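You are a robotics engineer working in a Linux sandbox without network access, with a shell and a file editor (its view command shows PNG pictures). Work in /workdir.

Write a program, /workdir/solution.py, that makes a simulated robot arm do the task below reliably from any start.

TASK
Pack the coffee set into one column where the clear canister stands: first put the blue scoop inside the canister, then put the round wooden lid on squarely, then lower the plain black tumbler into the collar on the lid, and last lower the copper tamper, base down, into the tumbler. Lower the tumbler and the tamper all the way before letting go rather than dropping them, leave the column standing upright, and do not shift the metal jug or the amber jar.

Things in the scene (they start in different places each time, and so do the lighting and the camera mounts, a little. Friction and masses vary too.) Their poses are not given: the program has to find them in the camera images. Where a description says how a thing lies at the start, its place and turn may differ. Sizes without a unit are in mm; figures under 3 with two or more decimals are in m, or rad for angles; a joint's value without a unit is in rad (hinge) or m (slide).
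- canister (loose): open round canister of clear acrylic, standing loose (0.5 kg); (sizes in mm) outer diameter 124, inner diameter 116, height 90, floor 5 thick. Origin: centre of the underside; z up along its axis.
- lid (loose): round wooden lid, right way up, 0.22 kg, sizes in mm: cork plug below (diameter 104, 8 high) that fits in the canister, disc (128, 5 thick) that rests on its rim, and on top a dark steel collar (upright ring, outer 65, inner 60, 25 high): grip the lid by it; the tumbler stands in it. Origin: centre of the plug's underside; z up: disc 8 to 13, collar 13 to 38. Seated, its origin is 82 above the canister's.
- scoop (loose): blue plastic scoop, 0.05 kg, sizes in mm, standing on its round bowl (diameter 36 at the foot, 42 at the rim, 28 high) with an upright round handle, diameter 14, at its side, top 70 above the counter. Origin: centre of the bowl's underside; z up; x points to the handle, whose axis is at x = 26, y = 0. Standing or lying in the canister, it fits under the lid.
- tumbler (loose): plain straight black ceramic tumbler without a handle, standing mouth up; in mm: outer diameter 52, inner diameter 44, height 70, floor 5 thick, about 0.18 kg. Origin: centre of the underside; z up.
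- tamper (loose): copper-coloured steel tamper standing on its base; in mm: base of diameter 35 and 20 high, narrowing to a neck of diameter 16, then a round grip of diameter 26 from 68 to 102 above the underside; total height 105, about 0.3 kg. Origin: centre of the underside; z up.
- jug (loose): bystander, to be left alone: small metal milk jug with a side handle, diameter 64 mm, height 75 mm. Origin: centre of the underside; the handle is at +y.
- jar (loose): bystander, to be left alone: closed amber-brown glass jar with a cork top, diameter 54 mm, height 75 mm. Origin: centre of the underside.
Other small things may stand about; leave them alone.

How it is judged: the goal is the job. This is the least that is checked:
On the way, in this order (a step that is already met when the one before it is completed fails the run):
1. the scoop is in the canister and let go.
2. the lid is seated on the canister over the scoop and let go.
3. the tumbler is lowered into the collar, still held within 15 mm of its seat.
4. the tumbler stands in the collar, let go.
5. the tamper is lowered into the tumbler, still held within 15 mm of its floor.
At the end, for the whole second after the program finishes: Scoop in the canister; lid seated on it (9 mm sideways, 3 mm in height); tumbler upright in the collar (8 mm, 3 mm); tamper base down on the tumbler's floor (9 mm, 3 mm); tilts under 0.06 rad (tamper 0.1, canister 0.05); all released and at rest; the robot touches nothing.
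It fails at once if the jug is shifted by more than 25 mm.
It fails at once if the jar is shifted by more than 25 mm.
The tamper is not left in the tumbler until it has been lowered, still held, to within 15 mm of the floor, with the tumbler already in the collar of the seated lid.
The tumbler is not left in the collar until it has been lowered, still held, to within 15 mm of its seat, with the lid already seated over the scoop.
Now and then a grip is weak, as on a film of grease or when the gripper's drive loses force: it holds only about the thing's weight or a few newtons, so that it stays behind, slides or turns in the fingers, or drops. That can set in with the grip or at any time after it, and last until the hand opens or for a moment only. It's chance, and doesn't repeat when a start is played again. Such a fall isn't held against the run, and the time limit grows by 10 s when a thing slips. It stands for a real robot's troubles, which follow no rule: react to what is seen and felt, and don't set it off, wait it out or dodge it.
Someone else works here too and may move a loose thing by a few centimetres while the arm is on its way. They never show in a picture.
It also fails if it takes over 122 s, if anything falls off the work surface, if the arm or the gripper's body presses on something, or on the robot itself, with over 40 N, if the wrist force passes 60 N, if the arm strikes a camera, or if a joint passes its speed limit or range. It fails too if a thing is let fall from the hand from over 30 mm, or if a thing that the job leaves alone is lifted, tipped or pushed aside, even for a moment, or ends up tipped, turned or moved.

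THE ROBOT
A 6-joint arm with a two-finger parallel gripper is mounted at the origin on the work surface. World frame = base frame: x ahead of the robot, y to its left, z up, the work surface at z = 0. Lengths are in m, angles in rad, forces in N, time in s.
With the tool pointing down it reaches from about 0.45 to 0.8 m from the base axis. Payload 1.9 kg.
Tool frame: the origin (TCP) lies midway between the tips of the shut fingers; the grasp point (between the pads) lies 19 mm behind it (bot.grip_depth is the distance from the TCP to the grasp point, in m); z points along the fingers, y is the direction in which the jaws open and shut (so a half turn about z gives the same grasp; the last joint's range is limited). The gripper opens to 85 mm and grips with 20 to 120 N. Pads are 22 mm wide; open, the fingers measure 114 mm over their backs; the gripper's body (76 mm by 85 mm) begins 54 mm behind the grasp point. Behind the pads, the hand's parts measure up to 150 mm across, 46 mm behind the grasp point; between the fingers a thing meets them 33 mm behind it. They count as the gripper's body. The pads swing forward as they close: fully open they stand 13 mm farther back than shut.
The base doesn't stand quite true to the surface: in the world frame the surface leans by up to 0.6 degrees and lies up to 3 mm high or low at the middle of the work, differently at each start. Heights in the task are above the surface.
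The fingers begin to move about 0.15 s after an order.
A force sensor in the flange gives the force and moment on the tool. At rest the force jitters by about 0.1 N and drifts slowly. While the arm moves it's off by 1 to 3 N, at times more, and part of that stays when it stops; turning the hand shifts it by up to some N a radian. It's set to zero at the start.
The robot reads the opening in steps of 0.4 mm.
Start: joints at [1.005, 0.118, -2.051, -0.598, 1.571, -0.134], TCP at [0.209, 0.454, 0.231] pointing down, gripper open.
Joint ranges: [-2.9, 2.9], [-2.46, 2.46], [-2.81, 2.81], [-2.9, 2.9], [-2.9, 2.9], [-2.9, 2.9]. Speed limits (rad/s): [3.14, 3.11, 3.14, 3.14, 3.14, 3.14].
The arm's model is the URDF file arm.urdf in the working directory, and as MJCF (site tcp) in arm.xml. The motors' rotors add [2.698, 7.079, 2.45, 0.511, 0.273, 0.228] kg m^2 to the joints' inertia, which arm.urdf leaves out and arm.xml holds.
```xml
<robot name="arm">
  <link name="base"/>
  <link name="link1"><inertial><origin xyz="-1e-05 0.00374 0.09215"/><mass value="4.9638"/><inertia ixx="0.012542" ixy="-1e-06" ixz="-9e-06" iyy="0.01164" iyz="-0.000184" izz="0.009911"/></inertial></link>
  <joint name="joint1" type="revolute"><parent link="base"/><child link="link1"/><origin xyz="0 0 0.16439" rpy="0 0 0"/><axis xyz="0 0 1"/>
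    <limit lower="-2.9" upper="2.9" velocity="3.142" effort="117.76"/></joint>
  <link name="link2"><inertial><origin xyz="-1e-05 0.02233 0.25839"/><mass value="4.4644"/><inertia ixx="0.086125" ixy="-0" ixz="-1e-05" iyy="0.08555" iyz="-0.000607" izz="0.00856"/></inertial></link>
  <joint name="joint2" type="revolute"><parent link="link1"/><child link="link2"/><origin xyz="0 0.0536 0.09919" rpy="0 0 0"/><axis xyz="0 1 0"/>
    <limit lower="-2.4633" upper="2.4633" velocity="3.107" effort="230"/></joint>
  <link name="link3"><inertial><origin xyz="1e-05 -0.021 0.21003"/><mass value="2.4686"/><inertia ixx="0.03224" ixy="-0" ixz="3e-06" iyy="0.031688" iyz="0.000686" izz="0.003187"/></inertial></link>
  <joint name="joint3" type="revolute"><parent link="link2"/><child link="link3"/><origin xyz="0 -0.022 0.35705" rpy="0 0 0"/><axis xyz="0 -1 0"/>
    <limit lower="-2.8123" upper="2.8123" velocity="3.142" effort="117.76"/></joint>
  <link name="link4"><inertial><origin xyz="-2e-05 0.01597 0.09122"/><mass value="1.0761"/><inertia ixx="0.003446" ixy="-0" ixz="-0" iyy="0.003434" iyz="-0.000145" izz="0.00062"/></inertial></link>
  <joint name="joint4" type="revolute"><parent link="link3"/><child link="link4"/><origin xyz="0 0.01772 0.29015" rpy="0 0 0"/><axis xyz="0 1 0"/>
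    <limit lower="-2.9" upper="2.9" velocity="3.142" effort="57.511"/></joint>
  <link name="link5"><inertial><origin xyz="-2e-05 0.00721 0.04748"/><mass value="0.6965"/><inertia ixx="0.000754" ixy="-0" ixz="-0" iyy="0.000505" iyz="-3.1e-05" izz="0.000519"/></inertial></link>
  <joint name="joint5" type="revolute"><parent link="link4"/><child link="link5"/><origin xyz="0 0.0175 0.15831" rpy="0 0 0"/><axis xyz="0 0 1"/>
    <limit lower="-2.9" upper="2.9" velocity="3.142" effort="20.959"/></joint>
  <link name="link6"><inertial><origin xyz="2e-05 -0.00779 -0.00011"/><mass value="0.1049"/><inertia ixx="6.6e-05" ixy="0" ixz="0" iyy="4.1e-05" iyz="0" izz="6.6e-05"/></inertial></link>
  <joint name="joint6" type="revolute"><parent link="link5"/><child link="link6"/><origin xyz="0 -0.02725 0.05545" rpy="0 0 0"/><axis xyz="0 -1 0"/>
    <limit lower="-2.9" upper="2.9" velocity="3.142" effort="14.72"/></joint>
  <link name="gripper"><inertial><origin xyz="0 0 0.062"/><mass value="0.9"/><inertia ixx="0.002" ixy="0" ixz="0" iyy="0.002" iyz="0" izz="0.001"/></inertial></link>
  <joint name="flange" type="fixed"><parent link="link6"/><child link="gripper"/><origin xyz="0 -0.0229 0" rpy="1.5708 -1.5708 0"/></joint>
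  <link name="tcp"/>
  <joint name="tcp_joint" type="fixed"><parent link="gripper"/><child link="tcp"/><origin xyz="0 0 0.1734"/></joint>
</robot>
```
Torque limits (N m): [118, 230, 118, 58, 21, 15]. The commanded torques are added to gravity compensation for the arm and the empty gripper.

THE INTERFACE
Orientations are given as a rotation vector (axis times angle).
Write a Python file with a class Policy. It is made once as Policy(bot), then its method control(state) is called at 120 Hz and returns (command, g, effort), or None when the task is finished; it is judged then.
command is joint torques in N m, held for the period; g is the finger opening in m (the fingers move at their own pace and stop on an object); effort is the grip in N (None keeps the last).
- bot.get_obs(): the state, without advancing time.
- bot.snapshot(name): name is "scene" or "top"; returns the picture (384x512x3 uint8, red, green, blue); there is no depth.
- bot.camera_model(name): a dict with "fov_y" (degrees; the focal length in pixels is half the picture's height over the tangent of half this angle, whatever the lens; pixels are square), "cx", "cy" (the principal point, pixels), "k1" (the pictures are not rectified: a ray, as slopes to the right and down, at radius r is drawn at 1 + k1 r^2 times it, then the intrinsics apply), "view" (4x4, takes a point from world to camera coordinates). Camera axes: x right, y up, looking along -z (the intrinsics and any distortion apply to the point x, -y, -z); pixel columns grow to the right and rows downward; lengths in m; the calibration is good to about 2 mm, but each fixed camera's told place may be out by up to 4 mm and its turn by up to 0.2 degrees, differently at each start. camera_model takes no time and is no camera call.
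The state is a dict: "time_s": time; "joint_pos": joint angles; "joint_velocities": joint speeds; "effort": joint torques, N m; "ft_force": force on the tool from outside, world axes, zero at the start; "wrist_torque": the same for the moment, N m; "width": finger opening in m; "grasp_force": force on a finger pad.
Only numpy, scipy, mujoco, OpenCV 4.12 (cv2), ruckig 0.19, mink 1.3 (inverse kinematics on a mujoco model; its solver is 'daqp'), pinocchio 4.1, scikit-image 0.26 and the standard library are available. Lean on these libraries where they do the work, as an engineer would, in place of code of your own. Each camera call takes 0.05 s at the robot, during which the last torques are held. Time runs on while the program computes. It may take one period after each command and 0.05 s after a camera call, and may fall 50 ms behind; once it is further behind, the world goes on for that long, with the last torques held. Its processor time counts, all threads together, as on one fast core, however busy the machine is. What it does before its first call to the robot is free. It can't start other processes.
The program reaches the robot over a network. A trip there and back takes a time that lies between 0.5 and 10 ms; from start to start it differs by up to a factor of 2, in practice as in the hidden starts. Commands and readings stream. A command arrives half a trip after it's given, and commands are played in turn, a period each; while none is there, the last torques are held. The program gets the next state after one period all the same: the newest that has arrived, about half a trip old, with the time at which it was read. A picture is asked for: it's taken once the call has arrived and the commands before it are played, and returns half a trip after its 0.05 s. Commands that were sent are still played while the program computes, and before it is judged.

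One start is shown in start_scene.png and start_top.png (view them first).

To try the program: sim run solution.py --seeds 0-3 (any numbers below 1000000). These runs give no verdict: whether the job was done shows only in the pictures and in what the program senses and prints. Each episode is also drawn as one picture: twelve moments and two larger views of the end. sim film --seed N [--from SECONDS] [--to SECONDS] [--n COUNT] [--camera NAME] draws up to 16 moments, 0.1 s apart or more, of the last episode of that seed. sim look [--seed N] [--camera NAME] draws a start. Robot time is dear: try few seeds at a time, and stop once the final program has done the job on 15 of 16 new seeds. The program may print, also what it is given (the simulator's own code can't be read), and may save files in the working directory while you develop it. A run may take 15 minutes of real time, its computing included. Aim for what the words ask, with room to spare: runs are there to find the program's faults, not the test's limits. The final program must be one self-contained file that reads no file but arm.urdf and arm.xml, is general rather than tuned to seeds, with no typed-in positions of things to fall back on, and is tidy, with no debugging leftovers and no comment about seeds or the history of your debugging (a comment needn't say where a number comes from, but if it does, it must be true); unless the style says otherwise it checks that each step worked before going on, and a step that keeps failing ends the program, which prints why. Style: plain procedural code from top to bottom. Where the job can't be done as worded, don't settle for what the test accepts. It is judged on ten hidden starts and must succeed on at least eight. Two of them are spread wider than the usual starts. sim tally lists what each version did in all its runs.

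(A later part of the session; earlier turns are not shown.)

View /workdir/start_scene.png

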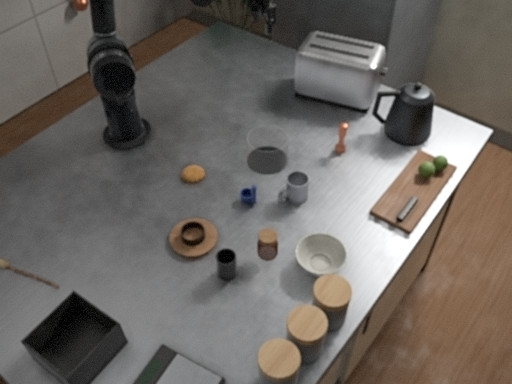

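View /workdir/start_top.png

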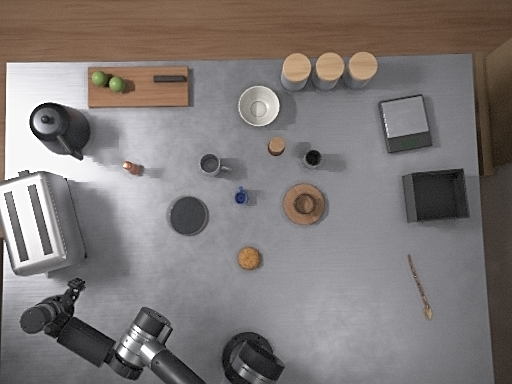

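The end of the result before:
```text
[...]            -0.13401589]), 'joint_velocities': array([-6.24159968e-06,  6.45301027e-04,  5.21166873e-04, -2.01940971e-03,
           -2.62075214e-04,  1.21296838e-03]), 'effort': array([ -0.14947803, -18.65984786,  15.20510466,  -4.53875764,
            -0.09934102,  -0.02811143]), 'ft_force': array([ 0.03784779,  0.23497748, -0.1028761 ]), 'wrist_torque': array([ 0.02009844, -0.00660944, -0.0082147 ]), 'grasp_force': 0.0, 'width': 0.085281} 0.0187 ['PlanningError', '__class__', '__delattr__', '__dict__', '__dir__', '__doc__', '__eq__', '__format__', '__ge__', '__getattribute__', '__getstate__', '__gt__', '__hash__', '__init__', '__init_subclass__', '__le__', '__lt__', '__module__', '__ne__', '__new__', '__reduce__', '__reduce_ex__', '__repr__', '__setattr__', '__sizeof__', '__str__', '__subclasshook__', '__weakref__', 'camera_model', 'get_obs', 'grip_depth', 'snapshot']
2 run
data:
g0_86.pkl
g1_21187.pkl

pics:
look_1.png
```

```bash
cd /workdir; sed -i '/print(/d' dev/grab.py; sim run dev/grab.py --seeds 2-19 | grep -c ran; ls data
cat > dev/sheet.py <<'E'
import pickle,glob,cv2,numpy as np
fs=sorted(glob.glob('data/g*.pkl'))
for n,(x0,x1,y0,y1) in dict(top=(90,410,70,310),scene=(110,430,90,330)).items():
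    ims=[]
    for i,f in enumerate(fs):
        d=pickle.load(open(f,'rb'))
        im=np.mean(d[n]['imgs'],0).astype('uint8')[y0:y1,x0:x1,::-1].copy()
        cv2.putText(im,str(i),(5,20),0,.6,(0,255,255),2)
        ims.append(im)
    cv2.imwrite(f'pics/sheet_{n}.png',np.vstack([np.hstack(ims[i:i+5]) for i in range(0,20,5)]))
E
python dev/sheet.py
```

View /workdir/pics/sheet_top.png

View /workdir/pics/sheet_scene.png

```text
18
g0_86.pkl
g10_163.pkl
g11_39681.pkl
g12_24022.pkl
g13_8271.pkl
g14_6802.pkl
g15_33306.pkl
g16_3508.pkl
g17_4130.pkl
g18_25371.pkl
g19_13613.pkl
g1_21187.pkl
g2_10207.pkl
g3_13463.pkl
g4_13069.pkl
g5_31433.pkl
g6_15795.pkl
g7_34429.pkl
g8_4770.pkl
g9_42469.pkl
```

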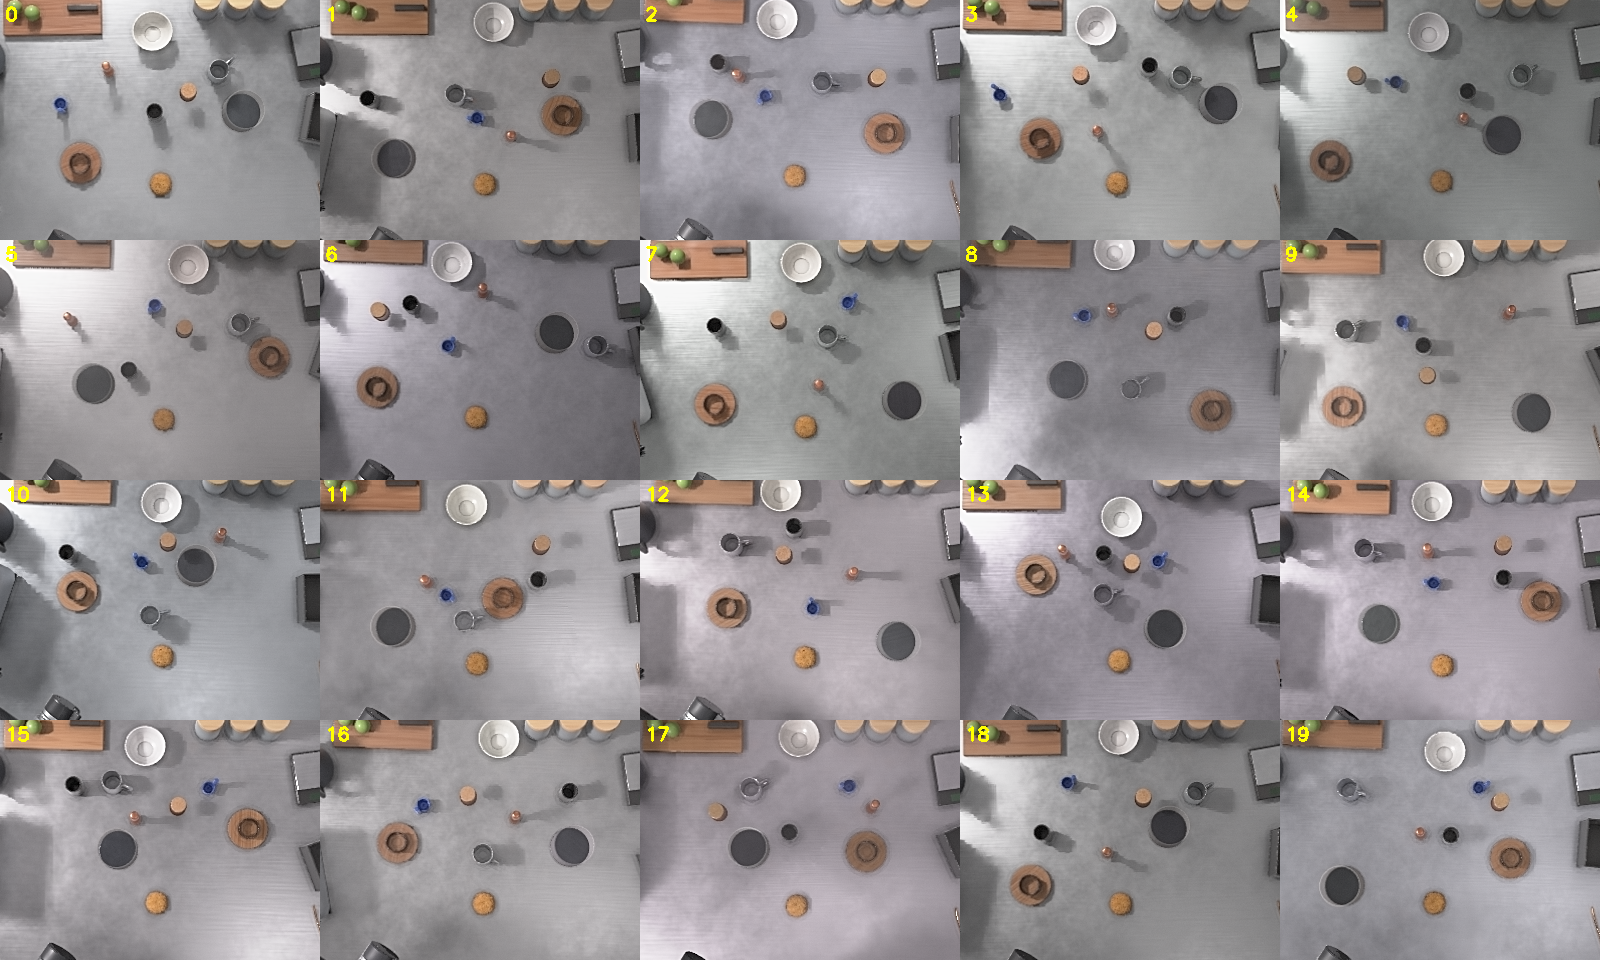

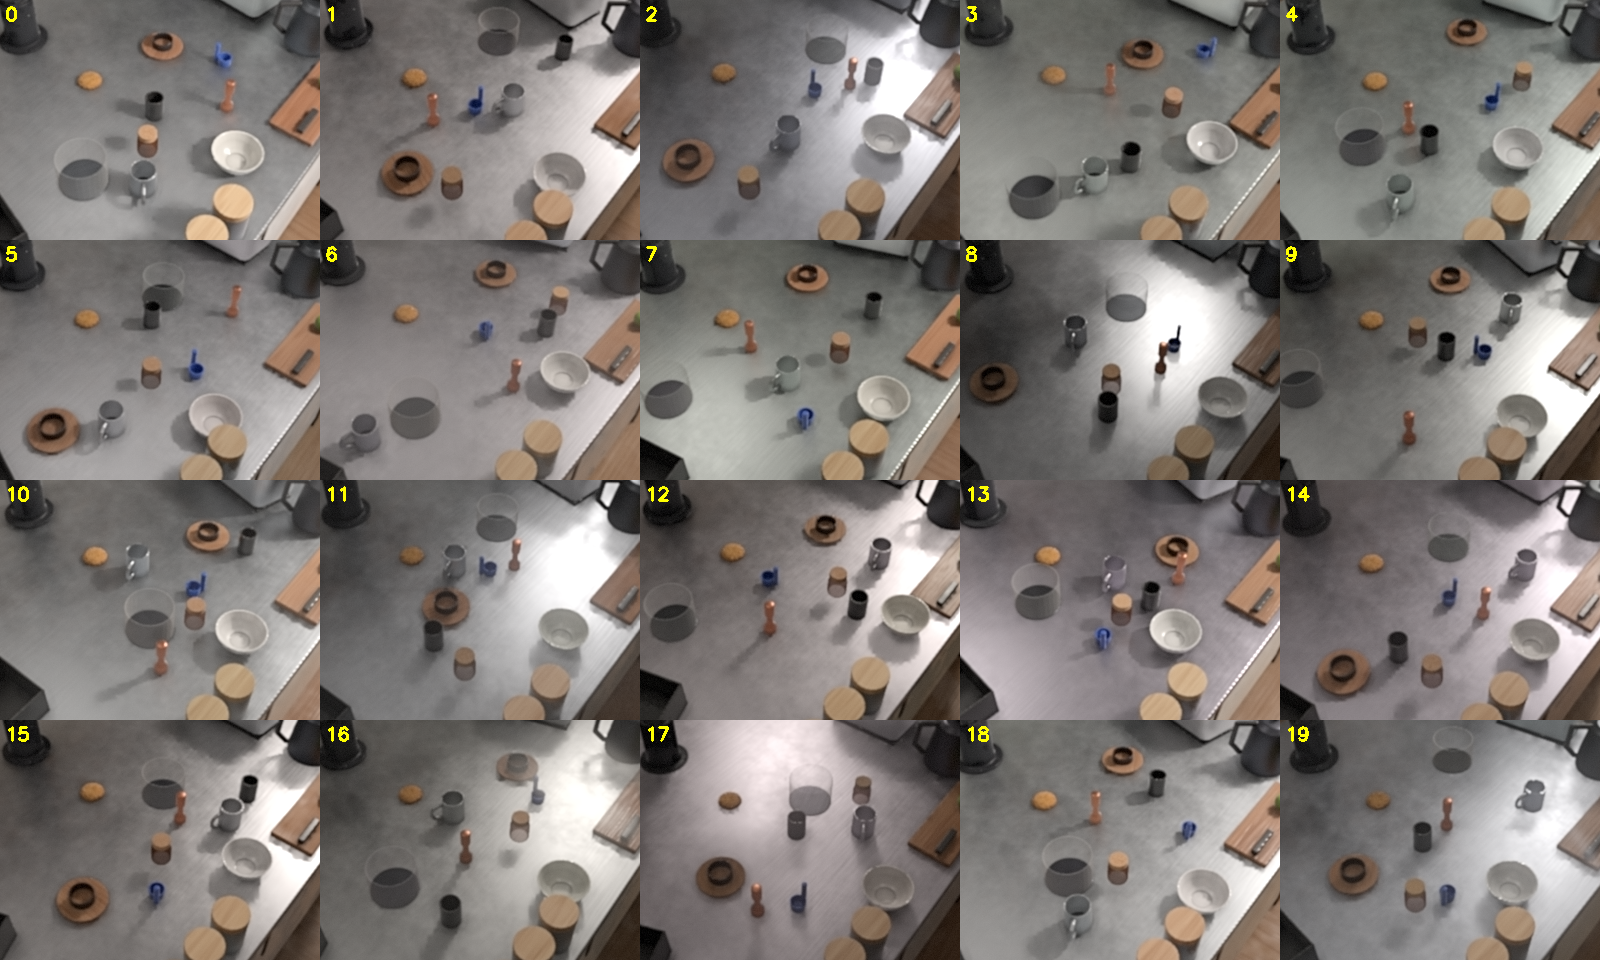

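```bash
cd /workdir; cat > dev/zoom.py <<'E'
import pickle,glob,cv2,numpy as np,sys
fs=sorted(glob.glob('data/g*.pkl'))
rows=[]
for i in map(int,sys.argv[1:]):
    d=pickle.load(open(fs[i],'rb'));r=[]
    for n,(x0,x1,y0,y1) in dict(top=(110,380,100,270),scene=(130,400,100,320)).items():
        im=d[n]['imgs'][0][y0:y1,x0:x1,::-1].copy()
        print(np.std(np.array(d[n]['imgs'],float),0,ddof=1).mean(), [x.mean() for x in d[n]['imgs']])
        r.append(cv2.resize(im,None,fx=3.5,fy=3.5,interpolation=cv2.INTER_CUBIC))
    rows.append(np.vstack(r))
cv2.imwrite('pics/z.png',np.hstack(rows))
E
python dev/zoom.py 0 16
```

View /workdir/pics/z.png

```text
1.9104336414725793 [np.float64(129.90345085991754), np.float64(129.8973388671875), np.float64(129.89952596028647)]
1.650383580246627 [np.float64(115.30226813422308), np.float64(115.30263434516058), np.float64(115.30288357204861)]
1.9118275849223092 [np.float64(129.0093739827474), np.float64(129.00847371419272), np.float64(129.00741407606336)]
2.082698554732787 [np.float64(92.11120266384549), np.float64(92.1100836859809), np.float64(92.1151631673177)]
```

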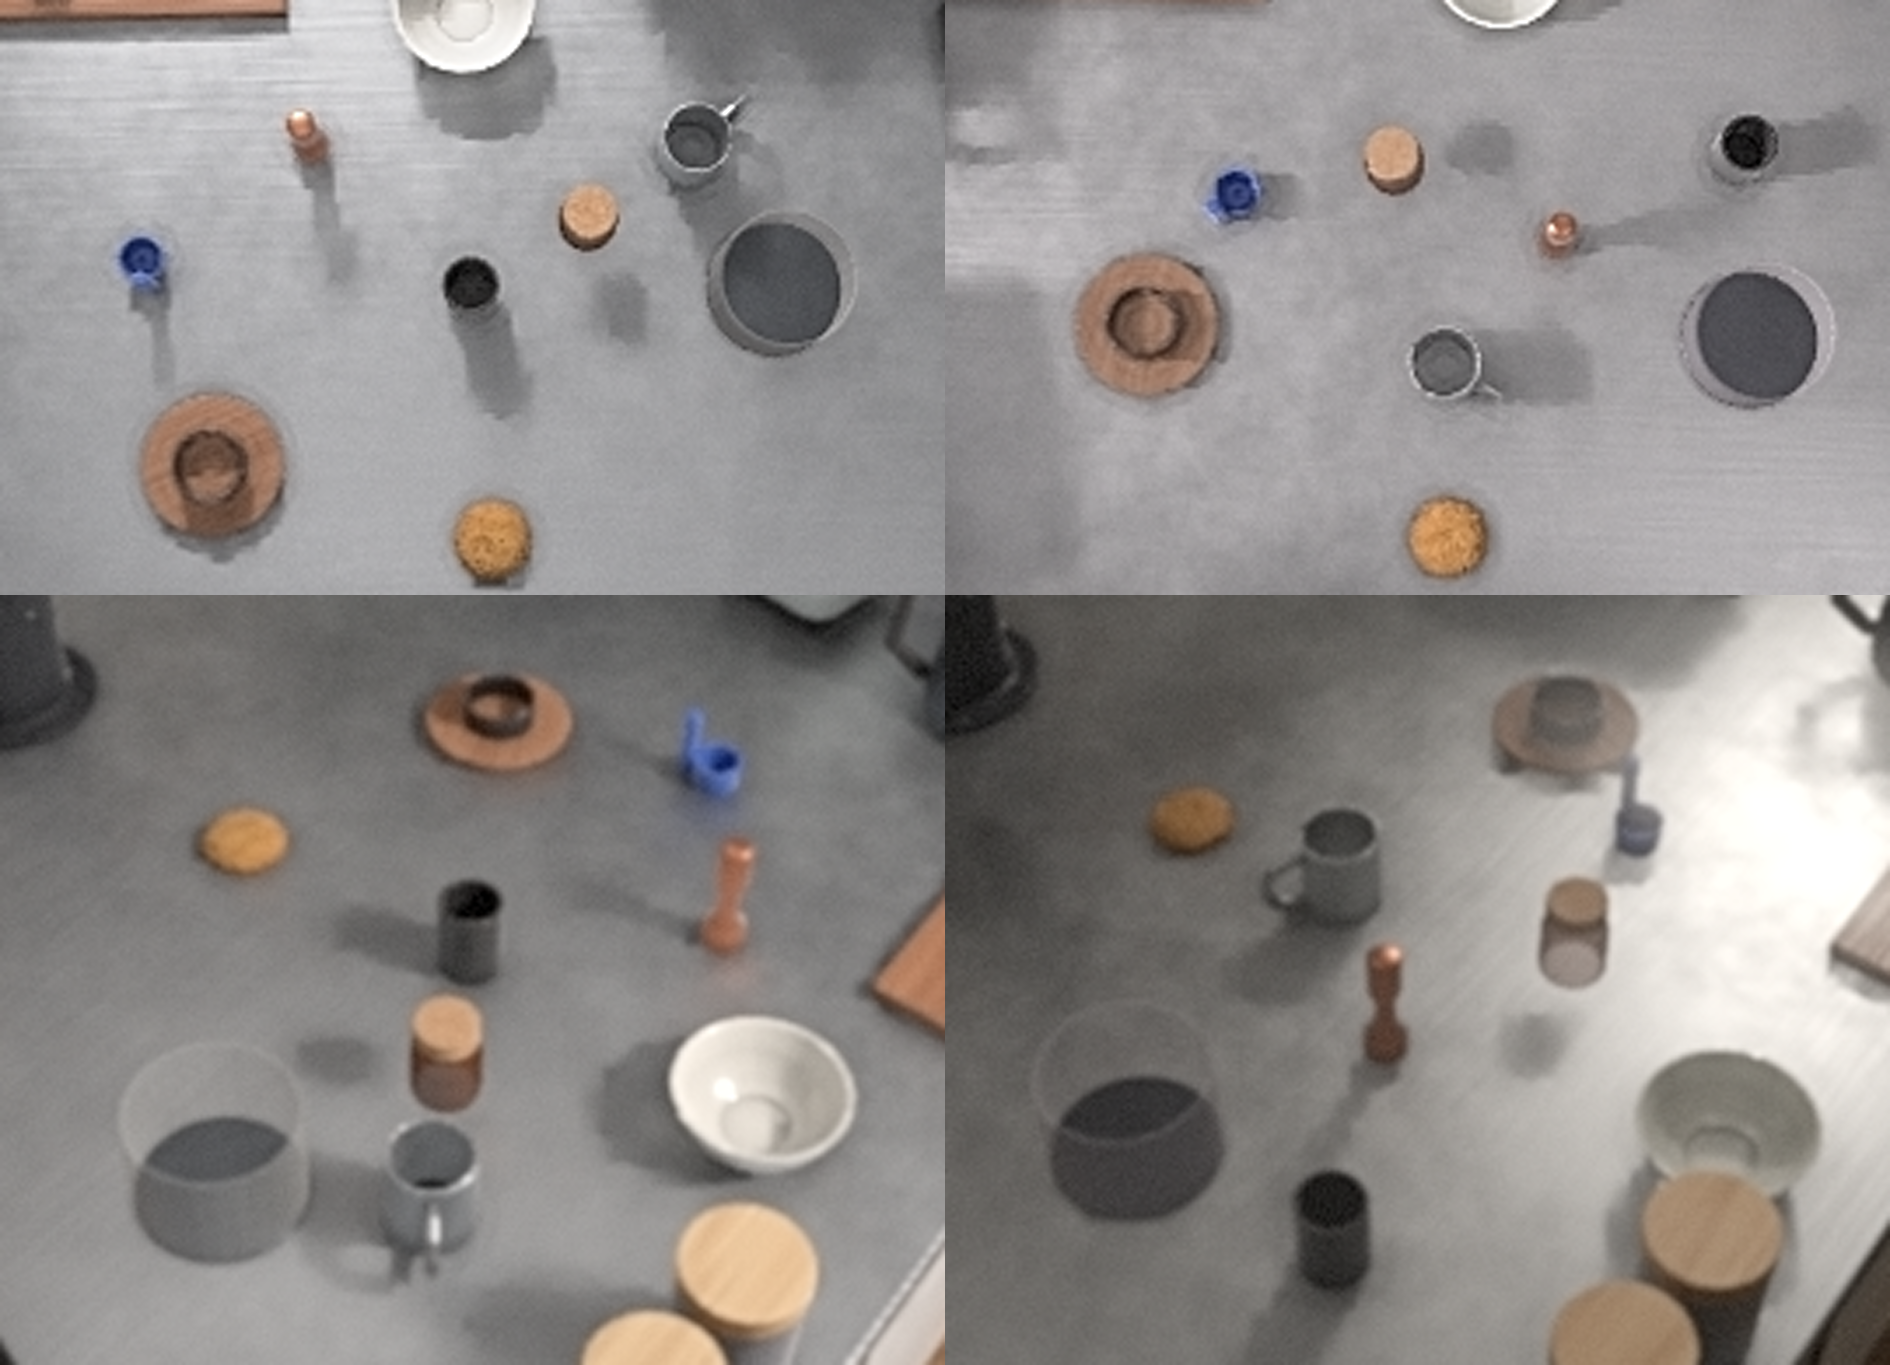

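```bash
cd /workdir; cat > dev/dyn.py <<'E'
import numpy as np, pickle, mujoco, time
from scipy.spatial.transform import Rotation as Rot
m=mujoco.MjModel.from_xml_path('arm.xml'); d=mujoco.MjData(m); m.opt.gravity[:]=0
def fk(q):
    d.qpos[:]=q; mujoco.mj_kinematics(m,d); mujoco.mj_comPos(m,d)
    return d.site_xpos[0].copy(), d.site_xmat[0].reshape(3,3).copy()
def ik(p,R,q):
    q=q.copy(); J=np.zeros((6,6))
    for i in range(20):
        a,B=fk(q); e=np.r_[p-a,Rot.from_matrix(R@B.T).as_rotvec()]
        if abs(e).max()<1e-7: break
        mujoco.mj_jacSite(m,d,J[:3],J[3:],0); q+=np.clip(np.linalg.solve(J,e),-.3,.3)
    return q
def down(y): return Rot.from_euler('z',y).as_matrix()@np.diag([1,-1,-1.])
class Policy:
    def __init__(s,bot):
        s.bot=bot; s.g=s.run(); s.log=[]; s.I=np.zeros(6); s.w=.085
    def servo(s,q,v,a):
        st=s.st; d.qpos[:]=st['joint_pos']; d.qvel[:]=v; mujoco.mj_forward(m,d)
        M=np.zeros((6,6)); 
        for i in range(6): mujoco.mj_mulM(m,d,M[i],np.eye(6)[i])
        e=q-st['joint_pos']; w=25
        s.I+=e*w*w*5/120
        tau=M@(a+w*w*e+1.6*w*(v-st['joint_velocities'])+s.I)+d.qfrc_bias
        s.log.append(np.r_[st['time_s'],q,v,a,st['joint_pos'],st['joint_velocities'],tau,st['ft_force'],st['width'],st['grasp_force'],st['wrist_torque']])
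        return tau,s.w,40
    def go(s,q1,T):
        q0=s.q;t0=s.st['time_s']
        while True:
            u=min(1,(s.st['time_s']-t0)/T)
            yield s.servo(q0+(q1-q0)*(10*u**3-15*u**4+6*u**5),(q1-q0)*(30*u**2-60*u**3+30*u**4)/T,(q1-q0)*(60*u-180*u**2+120*u**3)/T/T)
            if u>=1:break
        s.q=q1
    def run(s):
        s.q=s.st['joint_pos']; print(fk(s.q)); pics=[]
        R=fk(s.q)[1]; y0=np.arctan2(R[1,0],R[0,0])
        for p,y,T in [((.55,.1,.2),y0-.5,2),((.55,-.2,.16),y0-2,2),((.55,-.2,.13),y0-2,1.5),((.65,0,.15),y0-1,1.5)]:
            yield from s.go(ik(np.array(p),down(y),s.q),T)
            yield from s.go(s.q,.5)
            pics.append((s.st,s.bot.snapshot('top'),s.bot.snapshot('scene')))
            s.w=.085 if s.w<.05 else 0
            yield from s.go(s.q,.9)
        t=time.process_time()
        while time.process_time()-t<.5: pass
        yield from s.go(s.q,.5)
        pickle.dump((np.array(s.log),pics),open('data/dyn.pkl','wb'))
    def control(s,st):
        s.st=st; return next(s.g,None)
E
sim run dev/dyn.py --seeds 0; cat > dev/pl.py <<'E'
import pickle,numpy as np,sys,cv2
sys.path.insert(0,'dev')
from dyn import fk
L,pics=pickle.load(open('data/dyn.pkl','rb'))
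np.set_printoptions(precision=2,suppress=True,linewidth=200)
for i,r in enumerate(L):
    if i%20==0 or (i and r[0]-L[i-1,0]>.02): print('%.2f'%r[0],(fk(r[19:25])[0]-fk(r[1:7])[0])*1e3,(r[19:25]-r[1:7])*1e3,r[7:13],r[31:37],r[37:40],'%.4f %.1f'%(r[40],r[41]))
cv2.imwrite('pics/z.png',np.vstack([np.hstack([p[k] for p in pics]) for k in (1,2)])[:,:,::-1])
E
python dev/pl.py; python -c "import matplotlib"
```

View /workdir/pics/z.png

```text
seed 0: ran (14.52 s, 0.26 s of it while the program computed)
  peaks (forces smoothed over 0.04 s; joint_speed as a share of its limit): {'wrist_N': 0.78, 'joint_speed': 0.29}
  printed:
    (array([0.20909879, 0.45390393, 0.23078993]), array([[ 4.18495810e-01,  9.08218486e-01, -6.62126643e-04],
           [ 9.08217921e-01, -4.18496298e-01, -1.02749530e-03],
           [-1.21028777e-03, -1.71352806e-04, -9.99999253e-01]]))
seed 0 drawn, picture: /workdir/pics/film_21_0.png
1 run
0.00 [0. 0. 0.] [0. 0. 0. 0. 0. 0.] [-0.  0.  0. -0. -0. -0.] [-0.1   0.12  0.18  0.    0.01  0.  ] [0. 0. 0.] 0.0853 0.0
0.17 [-1.16  0.19  0.11] [ 2.16 -1.02 -0.72  0.34  0.01  2.28] [-0.08  0.02  0.01 -0.01 -0.   -0.04] [-10.18  12.52   3.09  -0.29  -0.14  -0.85] [-0.7   0.57  0.74] 0.0853 0.0
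0.33 [-1.16 -0.7  -0.74] [ 1.13 -1.08 -1.71  2.36  0.01  2.92] [-0.27  0.06  0.04 -0.02 -0.   -0.13] [-11.34  12.42   5.87  -1.95  -0.18  -0.91] [-1.45  0.58  0.22] 0.0849 0.0
0.50 [-0.87 -0.64 -0.78] [ 0.58 -0.42 -0.33  3.95  0.01  1.01] [-0.5   0.11  0.07 -0.04 -0.   -0.23] [-12.5   12.56   5.63  -2.83  -0.19  -0.94] [-0.41  0.39  0.44] 0.0849 0.0
0.67 [-0.44 -0.07 -0.25] [ 0.52 -0.16 -0.14  1.23  0.02  0.5 ] [-0.7   0.15  0.1  -0.05 -0.   -0.33] [-12.62  12.84   5.48  -2.65  -0.2   -0.97] [-0.    1.23  0.48] 0.0849 0.0
0.83 [-0.2   0.07 -0.05] [ 0.34 -0.09 -0.08  0.29  0.02  0.32] [-0.84  0.18  0.12 -0.06 -0.   -0.39] [-11.43  11.61   5.44  -2.72  -0.18  -0.93] [-0.74 -0.57  0.58] 0.0849 0.0
1.00 [-0.08  0.06 -0.01] [ 0.17 -0.05 -0.03  0.1   0.    0.18] [-0.89  0.19  0.13 -0.06 -0.   -0.42] [-9.61 10.31  5.35 -2.73 -0.17 -0.87] [ 2.68  0.13 -1.34] 0.0849 0.0
1.17 [-0.01 -0.    0.01] [ 0.01 -0.05 -0.01  0.05  0.    0.03] [-0.84  0.18  0.12 -0.06 -0.   -0.39] [-7.52  9.8   4.88 -2.65 -0.14 -0.82] [ 4.02 -0.94 -1.18] 0.0849 0.0
1.33 [ 0.04 -0.12 -0.01] [-0.22  0.02  0.01  0.02 -0.02 -0.11] [-0.7   0.15  0.1  -0.05 -0.   -0.33] [-4.79  9.23  4.71 -2.62 -0.09 -0.72] [ 2.36 -1.23 -0.71] 0.0849 0.0
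1.50 [ 0.07 -0.17 -0.  ] [-0.32  0.05  0.04 -0.03 -0.01 -0.24] [-0.5   0.11  0.07 -0.04 -0.   -0.23] [-2.96  7.55  4.73 -2.64 -0.04 -0.66] [ 4.88 -0.68 -0.21] 0.0849 0.0
1.67 [ 0.08 -0.24  0.01] [-0.44  0.06  0.08 -0.02 -0.01 -0.33] [-0.27  0.06  0.04 -0.02 -0.   -0.13] [-2.01  7.61  4.53 -2.64 -0.03 -0.63] [ 5.17 -2.46 -0.35] 0.0849 0.0
1.83 [ 0.07 -0.24 -0.01] [-0.43  0.08  0.05 -0.05 -0.02 -0.36] [-0.08  0.02  0.01 -0.01 -0.   -0.04] [-2.76  8.1   4.57 -2.62 -0.03 -0.61] [ 4.87 -2.4  -0.36] 0.0849 0.0
2.00 [ 0.09 -0.16  0.03] [-0.3   0.06  0.12 -0.06  0.01 -0.28] [-0.  0.  0. -0. -0. -0.] [-5.69 10.1   4.8  -2.61 -0.09 -0.69] [ 4.89 -1.78 -0.18] 0.0849 0.0
2.17 [ 0.08 -0.17  0.02] [-0.32  0.06  0.1  -0.05  0.01 -0.27] [0. 0. 0. 0. 0. 0.] [-5.    9.28  4.78 -2.63 -0.07 -0.66] [ 4.74 -1.54 -0.54] 0.0849 0.0
2.33 [ 0.08 -0.17  0.03] [-0.32  0.06  0.1  -0.06  0.   -0.27] [0. 0. 0. 0. 0. 0.] [-4.35  8.76  4.81 -2.6  -0.09 -0.63] [ 5.11 -1.13 -0.61] 0.0849 0.0
2.50 [ 0.08 -0.17  0.02] [-0.31  0.06  0.09 -0.06  0.01 -0.27] [0. 0. 0. 0. 0. 0.] [-3.72  8.87  4.3  -2.57 -0.05 -0.6 ] [ 4.77 -1.54 -0.15] 0.0849 0.0
2.62 [ 0.08 -0.16  0.03] [-0.3   0.06  0.11 -0.05  0.   -0.26] [0. 0. 0. 0. 0. 0.] [-3.74  8.85  4.23 -2.54 -0.07 -0.59] [ 5.03 -1.83 -0.58] 0.0849 0.0
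2.77 [ 0.08 -0.16  0.02] [-0.31  0.06  0.1  -0.06  0.01 -0.27] [0. 0. 0. 0. 0. 0.] [-3.12  8.74  4.27 -2.54 -0.06 -0.56] [ 5.02 -1.21 -0.61] 0.0849 0.0
2.93 [ 0.08 -0.17  0.02] [-0.31  0.06  0.1  -0.06  0.   -0.27] [0. 0. 0. 0. 0. 0.] [-2.7   8.55  4.04 -2.48 -0.05 -0.53] [ 5.04 -1.63 -0.6 ] 0.0633 0.0
3.10 [ 0.08 -0.16  0.02] [-0.3   0.06  0.09 -0.07  0.01 -0.27] [0. 0. 0. 0. 0. 0.] [-1.99  8.46  3.84 -2.46 -0.04 -0.51] [ 4.97 -1.36 -0.51] 0.0381 0.0
3.27 [ 0.09 -0.17  0.03] [-0.31  0.06  0.11 -0.07  0.   -0.27] [0. 0. 0. 0. 0. 0.] [-1.66  7.96  3.57 -2.46 -0.05 -0.47] [ 5.11 -1.39 -0.51] 0.0118 0.0
3.43 [ 0.08 -0.16  0.02] [-0.31  0.07  0.11 -0.07  0.01 -0.28] [-0.  0.  0. -0. -0.  0.] [-0.74  7.5   3.44 -2.46 -0.02 -0.43] [ 4.97 -1.56 -0.59] 0.0000 0.0
3.60 [-0.26  0.78  0.02] [ 1.42 -0.29 -0.09  0.45  0.02 -4.88] [-0.05  0.01  0.   -0.01 -0.    0.09] [-8.73 10.96  4.44 -2.93 -0.15  1.13] [ 4.33 -1.2  -1.02] 0.0000 0.0
3.77 [-0.32  0.51 -0.18] [ 0.94 -0.14 -0.54  0.11  0.01 -4.43] [-0.15  0.04  0.01 -0.03 -0.    0.28] [-9.05 11.39  5.3  -2.73 -0.17  1.13] [ 5.01 -2.46  0.23] 0.0000 0.0
3.93 [-0.09  0.22 -0.03] [ 0.39 -0.08 -0.14  0.07  0.02 -1.67] [-0.28  0.07  0.02 -0.05 -0.    0.52] [-9.58 11.53  5.09 -2.81 -0.17  1.22] [ 4.55 -1.81 -1.31] 0.0000 0.0
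4.10 [-0.06  0.16 -0.02] [ 0.28 -0.05 -0.06  0.1   0.01 -0.96] [-0.39  0.1   0.03 -0.07 -0.    0.72] [-9.72 11.18  5.21 -2.85 -0.17  1.26] [ 7.25 -5.06 -0.12] 0.0000 0.0
4.27 [-0.03  0.12 -0.01] [ 0.2  -0.04 -0.02  0.11  0.02 -0.72] [-0.46  0.12  0.03 -0.09 -0.    0.87] [-9.03 11.13  5.22 -2.82 -0.16  1.23] [ 8.24 -7.28  0.39] 0.0000 0.0
4.43 [-0.02  0.06 -0.01] [ 0.1  -0.03 -0.02  0.08  0.   -0.35] [-0.49  0.13  0.04 -0.09 -0.    0.92] [-7.86 10.57  4.87 -2.75 -0.15  1.09] [ 7.5  -8.29 -0.16] 0.0000 0.0
4.60 [-0.01  0.02 -0.01] [ 0.02 -0.01 -0.01  0.05  0.01 -0.09] [-0.46  0.12  0.03 -0.09 -0.    0.87] [-6.5  10.22  4.84 -2.74 -0.14  0.96] [  9.51 -10.52  -0.21] 0.0000 0.0
4.77 [-0.02 -0.05 -0.01] [-0.09  0.02 -0.01 -0.    0.    0.22] [-0.39  0.1   0.03 -0.07 -0.    0.72] [-5.13  8.45  5.12 -2.73 -0.11  0.77] [  6.51 -15.37   0.24] 0.0000 0.0
4.93 [-0.02 -0.11 -0.  ] [-0.19  0.02  0.   -0.05 -0.    0.55] [-0.28  0.07  0.02 -0.05 -0.    0.52] [-4.1   8.66  4.84 -2.66 -0.08  0.61] [  8.3  -13.99   0.02] 0.0000 0.0
5.10 [-0.01 -0.14  0.01] [-0.23  0.04  0.03 -0.1  -0.    0.73] [-0.15  0.04  0.01 -0.03 -0.    0.28] [-3.48  8.01  4.85 -2.66 -0.08  0.52] [  5.58 -16.1   -1.14] 0.0000 0.0
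5.27 [-0.03 -0.14 -0.  ] [-0.23  0.06  0.02 -0.1  -0.    0.71] [-0.05  0.01  0.   -0.01 -0.    0.09] [-3.92  8.63  4.84 -2.6  -0.1   0.52] [  7.11 -17.37  -0.02] 0.0000 0.0
5.43 [-0.01 -0.09 -0.01] [-0.14  0.06  0.02 -0.08  0.01  0.59] [-0.  0.  0. -0. -0.  0.] [-5.6  10.03  5.02 -2.61 -0.12  0.67] [  6.66 -15.84  -0.56] 0.0000 0.0
5.60 [-0.02 -0.09 -0.01] [-0.15  0.06  0.02 -0.07  0.01  0.59] [0. 0. 0. 0. 0. 0.] [-5.45  8.6   5.02 -2.66 -0.11  0.61] [  6.46 -16.5   -0.56] 0.0000 0.0
5.77 [-0.01 -0.08 -0.01] [-0.14  0.05  0.01 -0.07  0.02  0.59] [0. 0. 0. 0. 0. 0.] [-5.25  9.11  4.98 -2.65 -0.11  0.53] [  6.71 -16.09  -0.63] 0.0000 0.0
5.93 [-0.01 -0.09 -0.01] [-0.16  0.05  0.02 -0.08  0.01  0.59] [0. 0. 0. 0. 0. 0.] [-4.67  8.83  4.93 -2.57 -0.09  0.47] [  6.72 -15.72  -0.56] 0.0000 0.0
6.06 [-0.01 -0.09 -0.  ] [-0.15  0.05  0.02 -0.09 -0.    0.58] [0. 0. 0. 0. 0. 0.] [-4.89  9.01  4.81 -2.57 -0.11  0.46] [  6.73 -16.1   -0.27] 0.0000 0.0
6.20 [-0.02 -0.09 -0.01] [-0.15  0.04  0.01 -0.07  0.01  0.59] [0. 0. 0. 0. 0. 0.] [-4.49  9.11  4.94 -2.58 -0.11  0.4 ] [  6.73 -15.99  -0.22] 0.0000 0.0
6.37 [-0.01 -0.09 -0.01] [-0.15  0.05  0.02 -0.07  0.01  0.58] [0. 0. 0. 0. 0. 0.] [-3.93  8.56  4.74 -2.54 -0.1   0.32] [  6.57 -16.18  -0.27] 0.0232 0.0
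6.53 [-0.01 -0.09 -0.01] [-0.15  0.06  0.02 -0.08  0.02  0.58] [0. 0. 0. 0. 0. 0.] [-3.89  8.51  5.   -2.52 -0.09  0.25] [  6.71 -16.17  -0.05] 0.0483 0.0
6.70 [-0.01 -0.09 -0.01] [-0.15  0.05  0.01 -0.09  0.01  0.58] [0. 0. 0. 0. 0. 0.] [-3.56  7.72  4.82 -2.5  -0.06  0.19] [  6.63 -16.04  -0.34] 0.0723 0.0
6.87 [-0.01 -0.09 -0.01] [-0.16  0.05  0.02 -0.07  0.01  0.59] [-0.  0. -0. -0.  0. -0.] [-3.22  7.69  4.71 -2.51 -0.09  0.12] [  6.57 -16.02  -0.46] 0.0849 0.0
7.03 [-0.04 -0.08  0.14] [-0.15 -0.3   0.38  0.92 -0.    0.59] [-0.    0.01 -0.01 -0.02  0.   -0.  ] [-2.96 10.96  2.98 -3.02 -0.07  0.04] [  6.82 -16.66  -0.55] 0.0849 0.0
7.20 [ 0.71 -0.44  0.82] [-0.14  0.01  2.46  1.02  0.02  0.59] [-0.    0.04 -0.02 -0.06  0.   -0.  ] [-2.66 11.73 -4.85 -2.81 -0.08 -0.03] [  6.56 -15.68  -0.21] 0.0849 0.0
7.37 [ 0.69 -0.44  0.75] [-0.15  0.09  2.41  0.97  0.02  0.58] [-0.    0.06 -0.03 -0.09  0.   -0.  ] [-2.16 11.16 -5.47 -2.83 -0.07 -0.09] [  6.68 -16.28   0.01] 0.0849 0.0
7.53 [ 0.15 -0.17  0.19] [-0.14 -0.01  0.64  0.36  0.    0.58] [-0.    0.08 -0.04 -0.12  0.   -0.  ] [-1.96 10.06 -5.1  -2.84 -0.07 -0.16] [  7.14 -15.92   0.03] 0.0849 0.0
7.70 [ 0.01 -0.1   0.06] [-0.15 -0.04  0.13  0.11  0.02  0.58] [-0.    0.08 -0.04 -0.12  0.   -0.  ] [-1.63  9.98 -5.19 -2.75 -0.08 -0.22] [  6.64 -16.06  -0.36] 0.0849 0.0
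7.87 [-0.02 -0.09  0.01] [-0.16 -0.01  0.02  0.    0.    0.59] [-0.    0.06 -0.03 -0.09  0.   -0.  ] [-1.23  8.98 -4.66 -2.71 -0.08 -0.3 ] [  6.97 -16.4    0.41] 0.0849 0.0
8.03 [-0.02 -0.08 -0.  ] [-0.14  0.03 -0.02 -0.12 -0.    0.58] [-0.    0.04 -0.02 -0.06  0.   -0.  ] [-0.95  8.1  -4.66 -2.65 -0.07 -0.37] [  6.51 -16.77  -0.11] 0.0849 0.0
8.20 [-0.01 -0.09  0.01] [-0.15  0.04 -0.03 -0.19  0.02  0.59] [-0.    0.01 -0.01 -0.02  0.   -0.  ] [-0.67  8.91 -4.74 -2.6  -0.07 -0.44] [  6.7  -16.39   0.05] 0.0849 0.0
8.37 [-0.01 -0.09  0.01] [-0.15  0.02 -0.03 -0.16  0.01  0.58] [-0.  0. -0. -0.  0. -0.] [-0.44  9.42 -4.84 -2.67 -0.06 -0.51] [  6.5  -16.63   0.22] 0.0849 0.0
8.53 [-0.02 -0.09  0.01] [-0.15  0.02 -0.04 -0.16  0.01  0.58] [0. 0. 0. 0. 0. 0.] [-0.07  9.8  -4.96 -2.6  -0.06 -0.58] [  6.43 -16.36   0.53] 0.0849 0.0
8.70 [-0.02 -0.09  0.  ] [-0.16  0.02 -0.04 -0.15  0.01  0.59] [0. 0. 0. 0. 0. 0.] [ 0.3   9.76 -4.95 -2.51 -0.06 -0.66] [  6.69 -16.47   0.32] 0.0849 0.0
8.87 [-0.01 -0.08  0.01] [-0.14  0.02 -0.04 -0.16  0.01  0.59] [0. 0. 0. 0. 0. 0.] [ 0.53  9.4  -4.8  -2.54 -0.06 -0.72] [  6.42 -16.52   0.28] 0.0849 0.0
9.00 [-0.02 -0.09  0.  ] [-0.15  0.03 -0.04 -0.17  0.01  0.59] [0. 0. 0. 0. 0. 0.] [ 0.6   9.26 -4.82 -2.54 -0.05 -0.73] [  6.43 -16.51   0.29] 0.0849 0.0
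9.14 [-0.02 -0.09  0.  ] [-0.16  0.03 -0.04 -0.16  0.01  0.59] [0. 0. 0. 0. 0. 0.] [ 0.87  8.84 -4.94 -2.45 -0.06 -0.78] [  6.45 -16.25   0.64] 0.0849 0.0
9.31 [-0.02 -0.09  0.01] [-0.16  0.02 -0.04 -0.16  0.01 -0.14] [0. 0. 0. 0. 0. 0.] [ 1.34  8.9  -4.71 -2.42 -0.05 -0.68] [  6.53 -16.86   0.58] 0.0633 0.0
9.47 [-0.01 -0.09  0.01] [-0.15  0.01 -0.03 -0.16  0.01 -0.35] [0. 0. 0. 0. 0. 0.] [ 1.84  8.92 -4.74 -2.39 -0.04 -0.65] [  6.76 -16.36   0.54] 0.0381 0.0
9.64 [-0.02 -0.09  0.  ] [-0.15  0.02 -0.05 -0.16  0.01 -0.34] [0. 0. 0. 0. 0. 0.] [ 2.02  8.61 -4.62 -2.35 -0.03 -0.63] [  6.8  -16.64   0.41] 0.0118 0.0
9.81 [-0.01 -0.09  0.01] [-0.15  0.02 -0.04 -0.17  0.02 -0.34] [ 0.  0.  0.  0. -0. -0.] [ 2.85  9.15 -4.21 -2.27 -0.02 -0.64] [  6.4  -16.68   0.59] 0.0000 0.0
9.97 [-1.09 -0.33 -0.68] [-1.33 -0.28 -3.63 -2.9   0.    0.63] [ 0.08  0.02  0.06  0.04 -0.   -0.15] [ 9.32 10.84  8.68 -0.48  0.09 -1.09] [  4.87 -16.83  -0.32] 0.0000 0.0
10.14 [ 0.8  -0.78  0.99] [ -0.63   0.06  -3.06 -10.6   -0.02   0.75] [ 0.23  0.06  0.18  0.12 -0.   -0.41] [10.09 11.42  7.59  3.48  0.1  -1.25] [  7.   -15.49  -1.15] 0.0000 0.0
10.31 [ 0.38 -0.34  0.44] [-0.28  0.02 -1.1  -4.23  0.    0.82] [ 0.37  0.1   0.28  0.19 -0.   -0.65] [ 9.87 11.78  7.26  3.01  0.12 -1.25] [  7.14 -16.16  -0.16] 0.0000 0.0
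10.47 [ 0.06 -0.12  0.1 ] [-0.16 -0.05 -0.39 -1.1   0.01  0.69] [ 0.44  0.12  0.34  0.22 -0.   -0.79] [ 8.18 11.01  6.49  2.97  0.08 -1.13] [  9.14 -12.61   0.47] 0.0000 0.0
10.64 [-0.01 -0.02  0.01] [-0.04 -0.03 -0.17 -0.28  0.01  0.3 ] [ 0.43  0.11  0.33  0.22 -0.   -0.77] [ 6.38 10.16  5.43  2.89  0.04 -0.92] [  9.57 -13.09  -0.09] 0.0000 0.0
10.81 [ 0.01  0.08 -0.01] [ 0.12  0.03  0.06  0.06  0.02 -0.2 ] [ 0.34  0.09  0.26  0.17 -0.   -0.61] [ 4.09  8.91  4.15  2.72 -0.01 -0.65] [ 7.57 -9.78  0.22] 0.0000 0.0
10.97 [0.03 0.14 0.  ] [ 0.21  0.05  0.19  0.23  0.03 -0.61] [ 0.2   0.05  0.15  0.1  -0.   -0.35] [ 2.91  8.13  3.73  2.56 -0.03 -0.49] [ 8.37 -7.39  0.01] 0.0000 0.0
11.14 [ 0.02  0.17 -0.02] [ 0.25  0.09  0.25  0.32  0.02 -0.8 ] [ 0.06  0.02  0.04  0.03 -0.   -0.1 ] [ 3.42  8.65  3.65  2.53 -0.02 -0.48] [ 6.66 -6.45  0.19] 0.0000 0.0
11.31 [0.02 0.11 0.01] [ 0.17  0.04  0.22  0.27 -0.01 -0.73] [0. 0. 0. 0. 0. 0.] [ 5.83  9.82  4.96  2.63  0.01 -0.67] [ 7.08 -6.64 -0.78] 0.0000 0.0
11.47 [0.03 0.12 0.02] [ 0.18  0.04  0.23  0.26  0.01 -0.73] [0. 0. 0. 0. 0. 0.] [ 5.3   9.96  4.49  2.58  0.01 -0.59] [ 7.25 -6.65 -0.79] 0.0000 0.0
11.64 [0.03 0.12 0.01] [ 0.19  0.05  0.23  0.25  0.   -0.73] [0. 0. 0. 0. 0. 0.] [ 4.9   9.48  4.26  2.54 -0.01 -0.5 ] [ 6.85 -6.79 -0.38] 0.0000 0.0
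11.81 [0.02 0.12 0.  ] [ 0.19  0.05  0.22  0.28 -0.   -0.73] [0. 0. 0. 0. 0. 0.] [ 4.61  9.65  3.74  2.5  -0.01 -0.4 ] [ 7.2  -6.59 -0.64] 0.0000 0.0
11.92 [0.02 0.12 0.01] [ 0.18  0.04  0.22  0.27  0.01 -0.72] [0. 0. 0. 0. 0. 0.] [ 4.43  8.92  4.01  2.41 -0.02 -0.4 ] [ 7.31 -6.74 -0.6 ] 0.0000 0.0
12.07 [0.03 0.12 0.01] [ 0.19  0.05  0.23  0.27  0.01 -0.73] [0. 0. 0. 0. 0. 0.] [ 4.3   9.21  3.52  2.42 -0.01 -0.32] [ 7.18 -6.37 -0.57] 0.0016 0.0
12.24 [0.02 0.12 0.01] [ 0.18  0.04  0.22  0.27  0.01 -0.73] [0. 0. 0. 0. 0. 0.] [ 3.86  8.91  3.38  2.28 -0.03 -0.23] [ 7.25 -6.59 -0.74] 0.0259 0.0
12.41 [0.03 0.13 0.01] [ 0.19  0.05  0.23  0.27  0.01 -0.73] [0. 0. 0. 0. 0. 0.] [ 3.41  9.15  2.85  2.25 -0.02 -0.14] [ 6.94 -6.55 -0.67] 0.0507 0.0
12.57 [0.02 0.12 0.01] [ 0.18  0.04  0.22  0.27  0.01 -0.72] [0. 0. 0. 0. 0. 0.] [ 2.89  9.06  2.61  2.15 -0.05 -0.07] [ 7.28 -6.7  -0.31] 0.0747 0.0
12.98 [0.02 0.12 0.  ] [ 0.19  0.06  0.22  0.27  0.01 -0.72] [0. 0. 0. 0. 0. 0.] [ 2.63  8.45  2.47  2.1  -0.06  0.02] [ 7.18 -6.46 -0.4 ] 0.0849 0.0
13.00 [0.02 0.12 0.01] [ 0.19  0.05  0.22  0.27 -0.   -0.72] [0. 0. 0. 0. 0. 0.] [ 2.55  8.25  2.49  2.08 -0.05  0.02] [ 7.4  -6.6  -0.72] 0.0849 0.0
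13.17 [0.02 0.12 0.01] [ 0.18  0.04  0.21  0.28  0.   -0.73] [0. 0. 0. 0. 0. 0.] [ 2.17  8.42  2.09  2.01 -0.06  0.1 ] [ 7.3  -6.3  -0.39] 0.0849 0.0
Traceback (most recent call last):
  File "<string>", line 1, in <module>
    import matplotlib
ModuleNotFoundError: No module named 'matplotlib'
```

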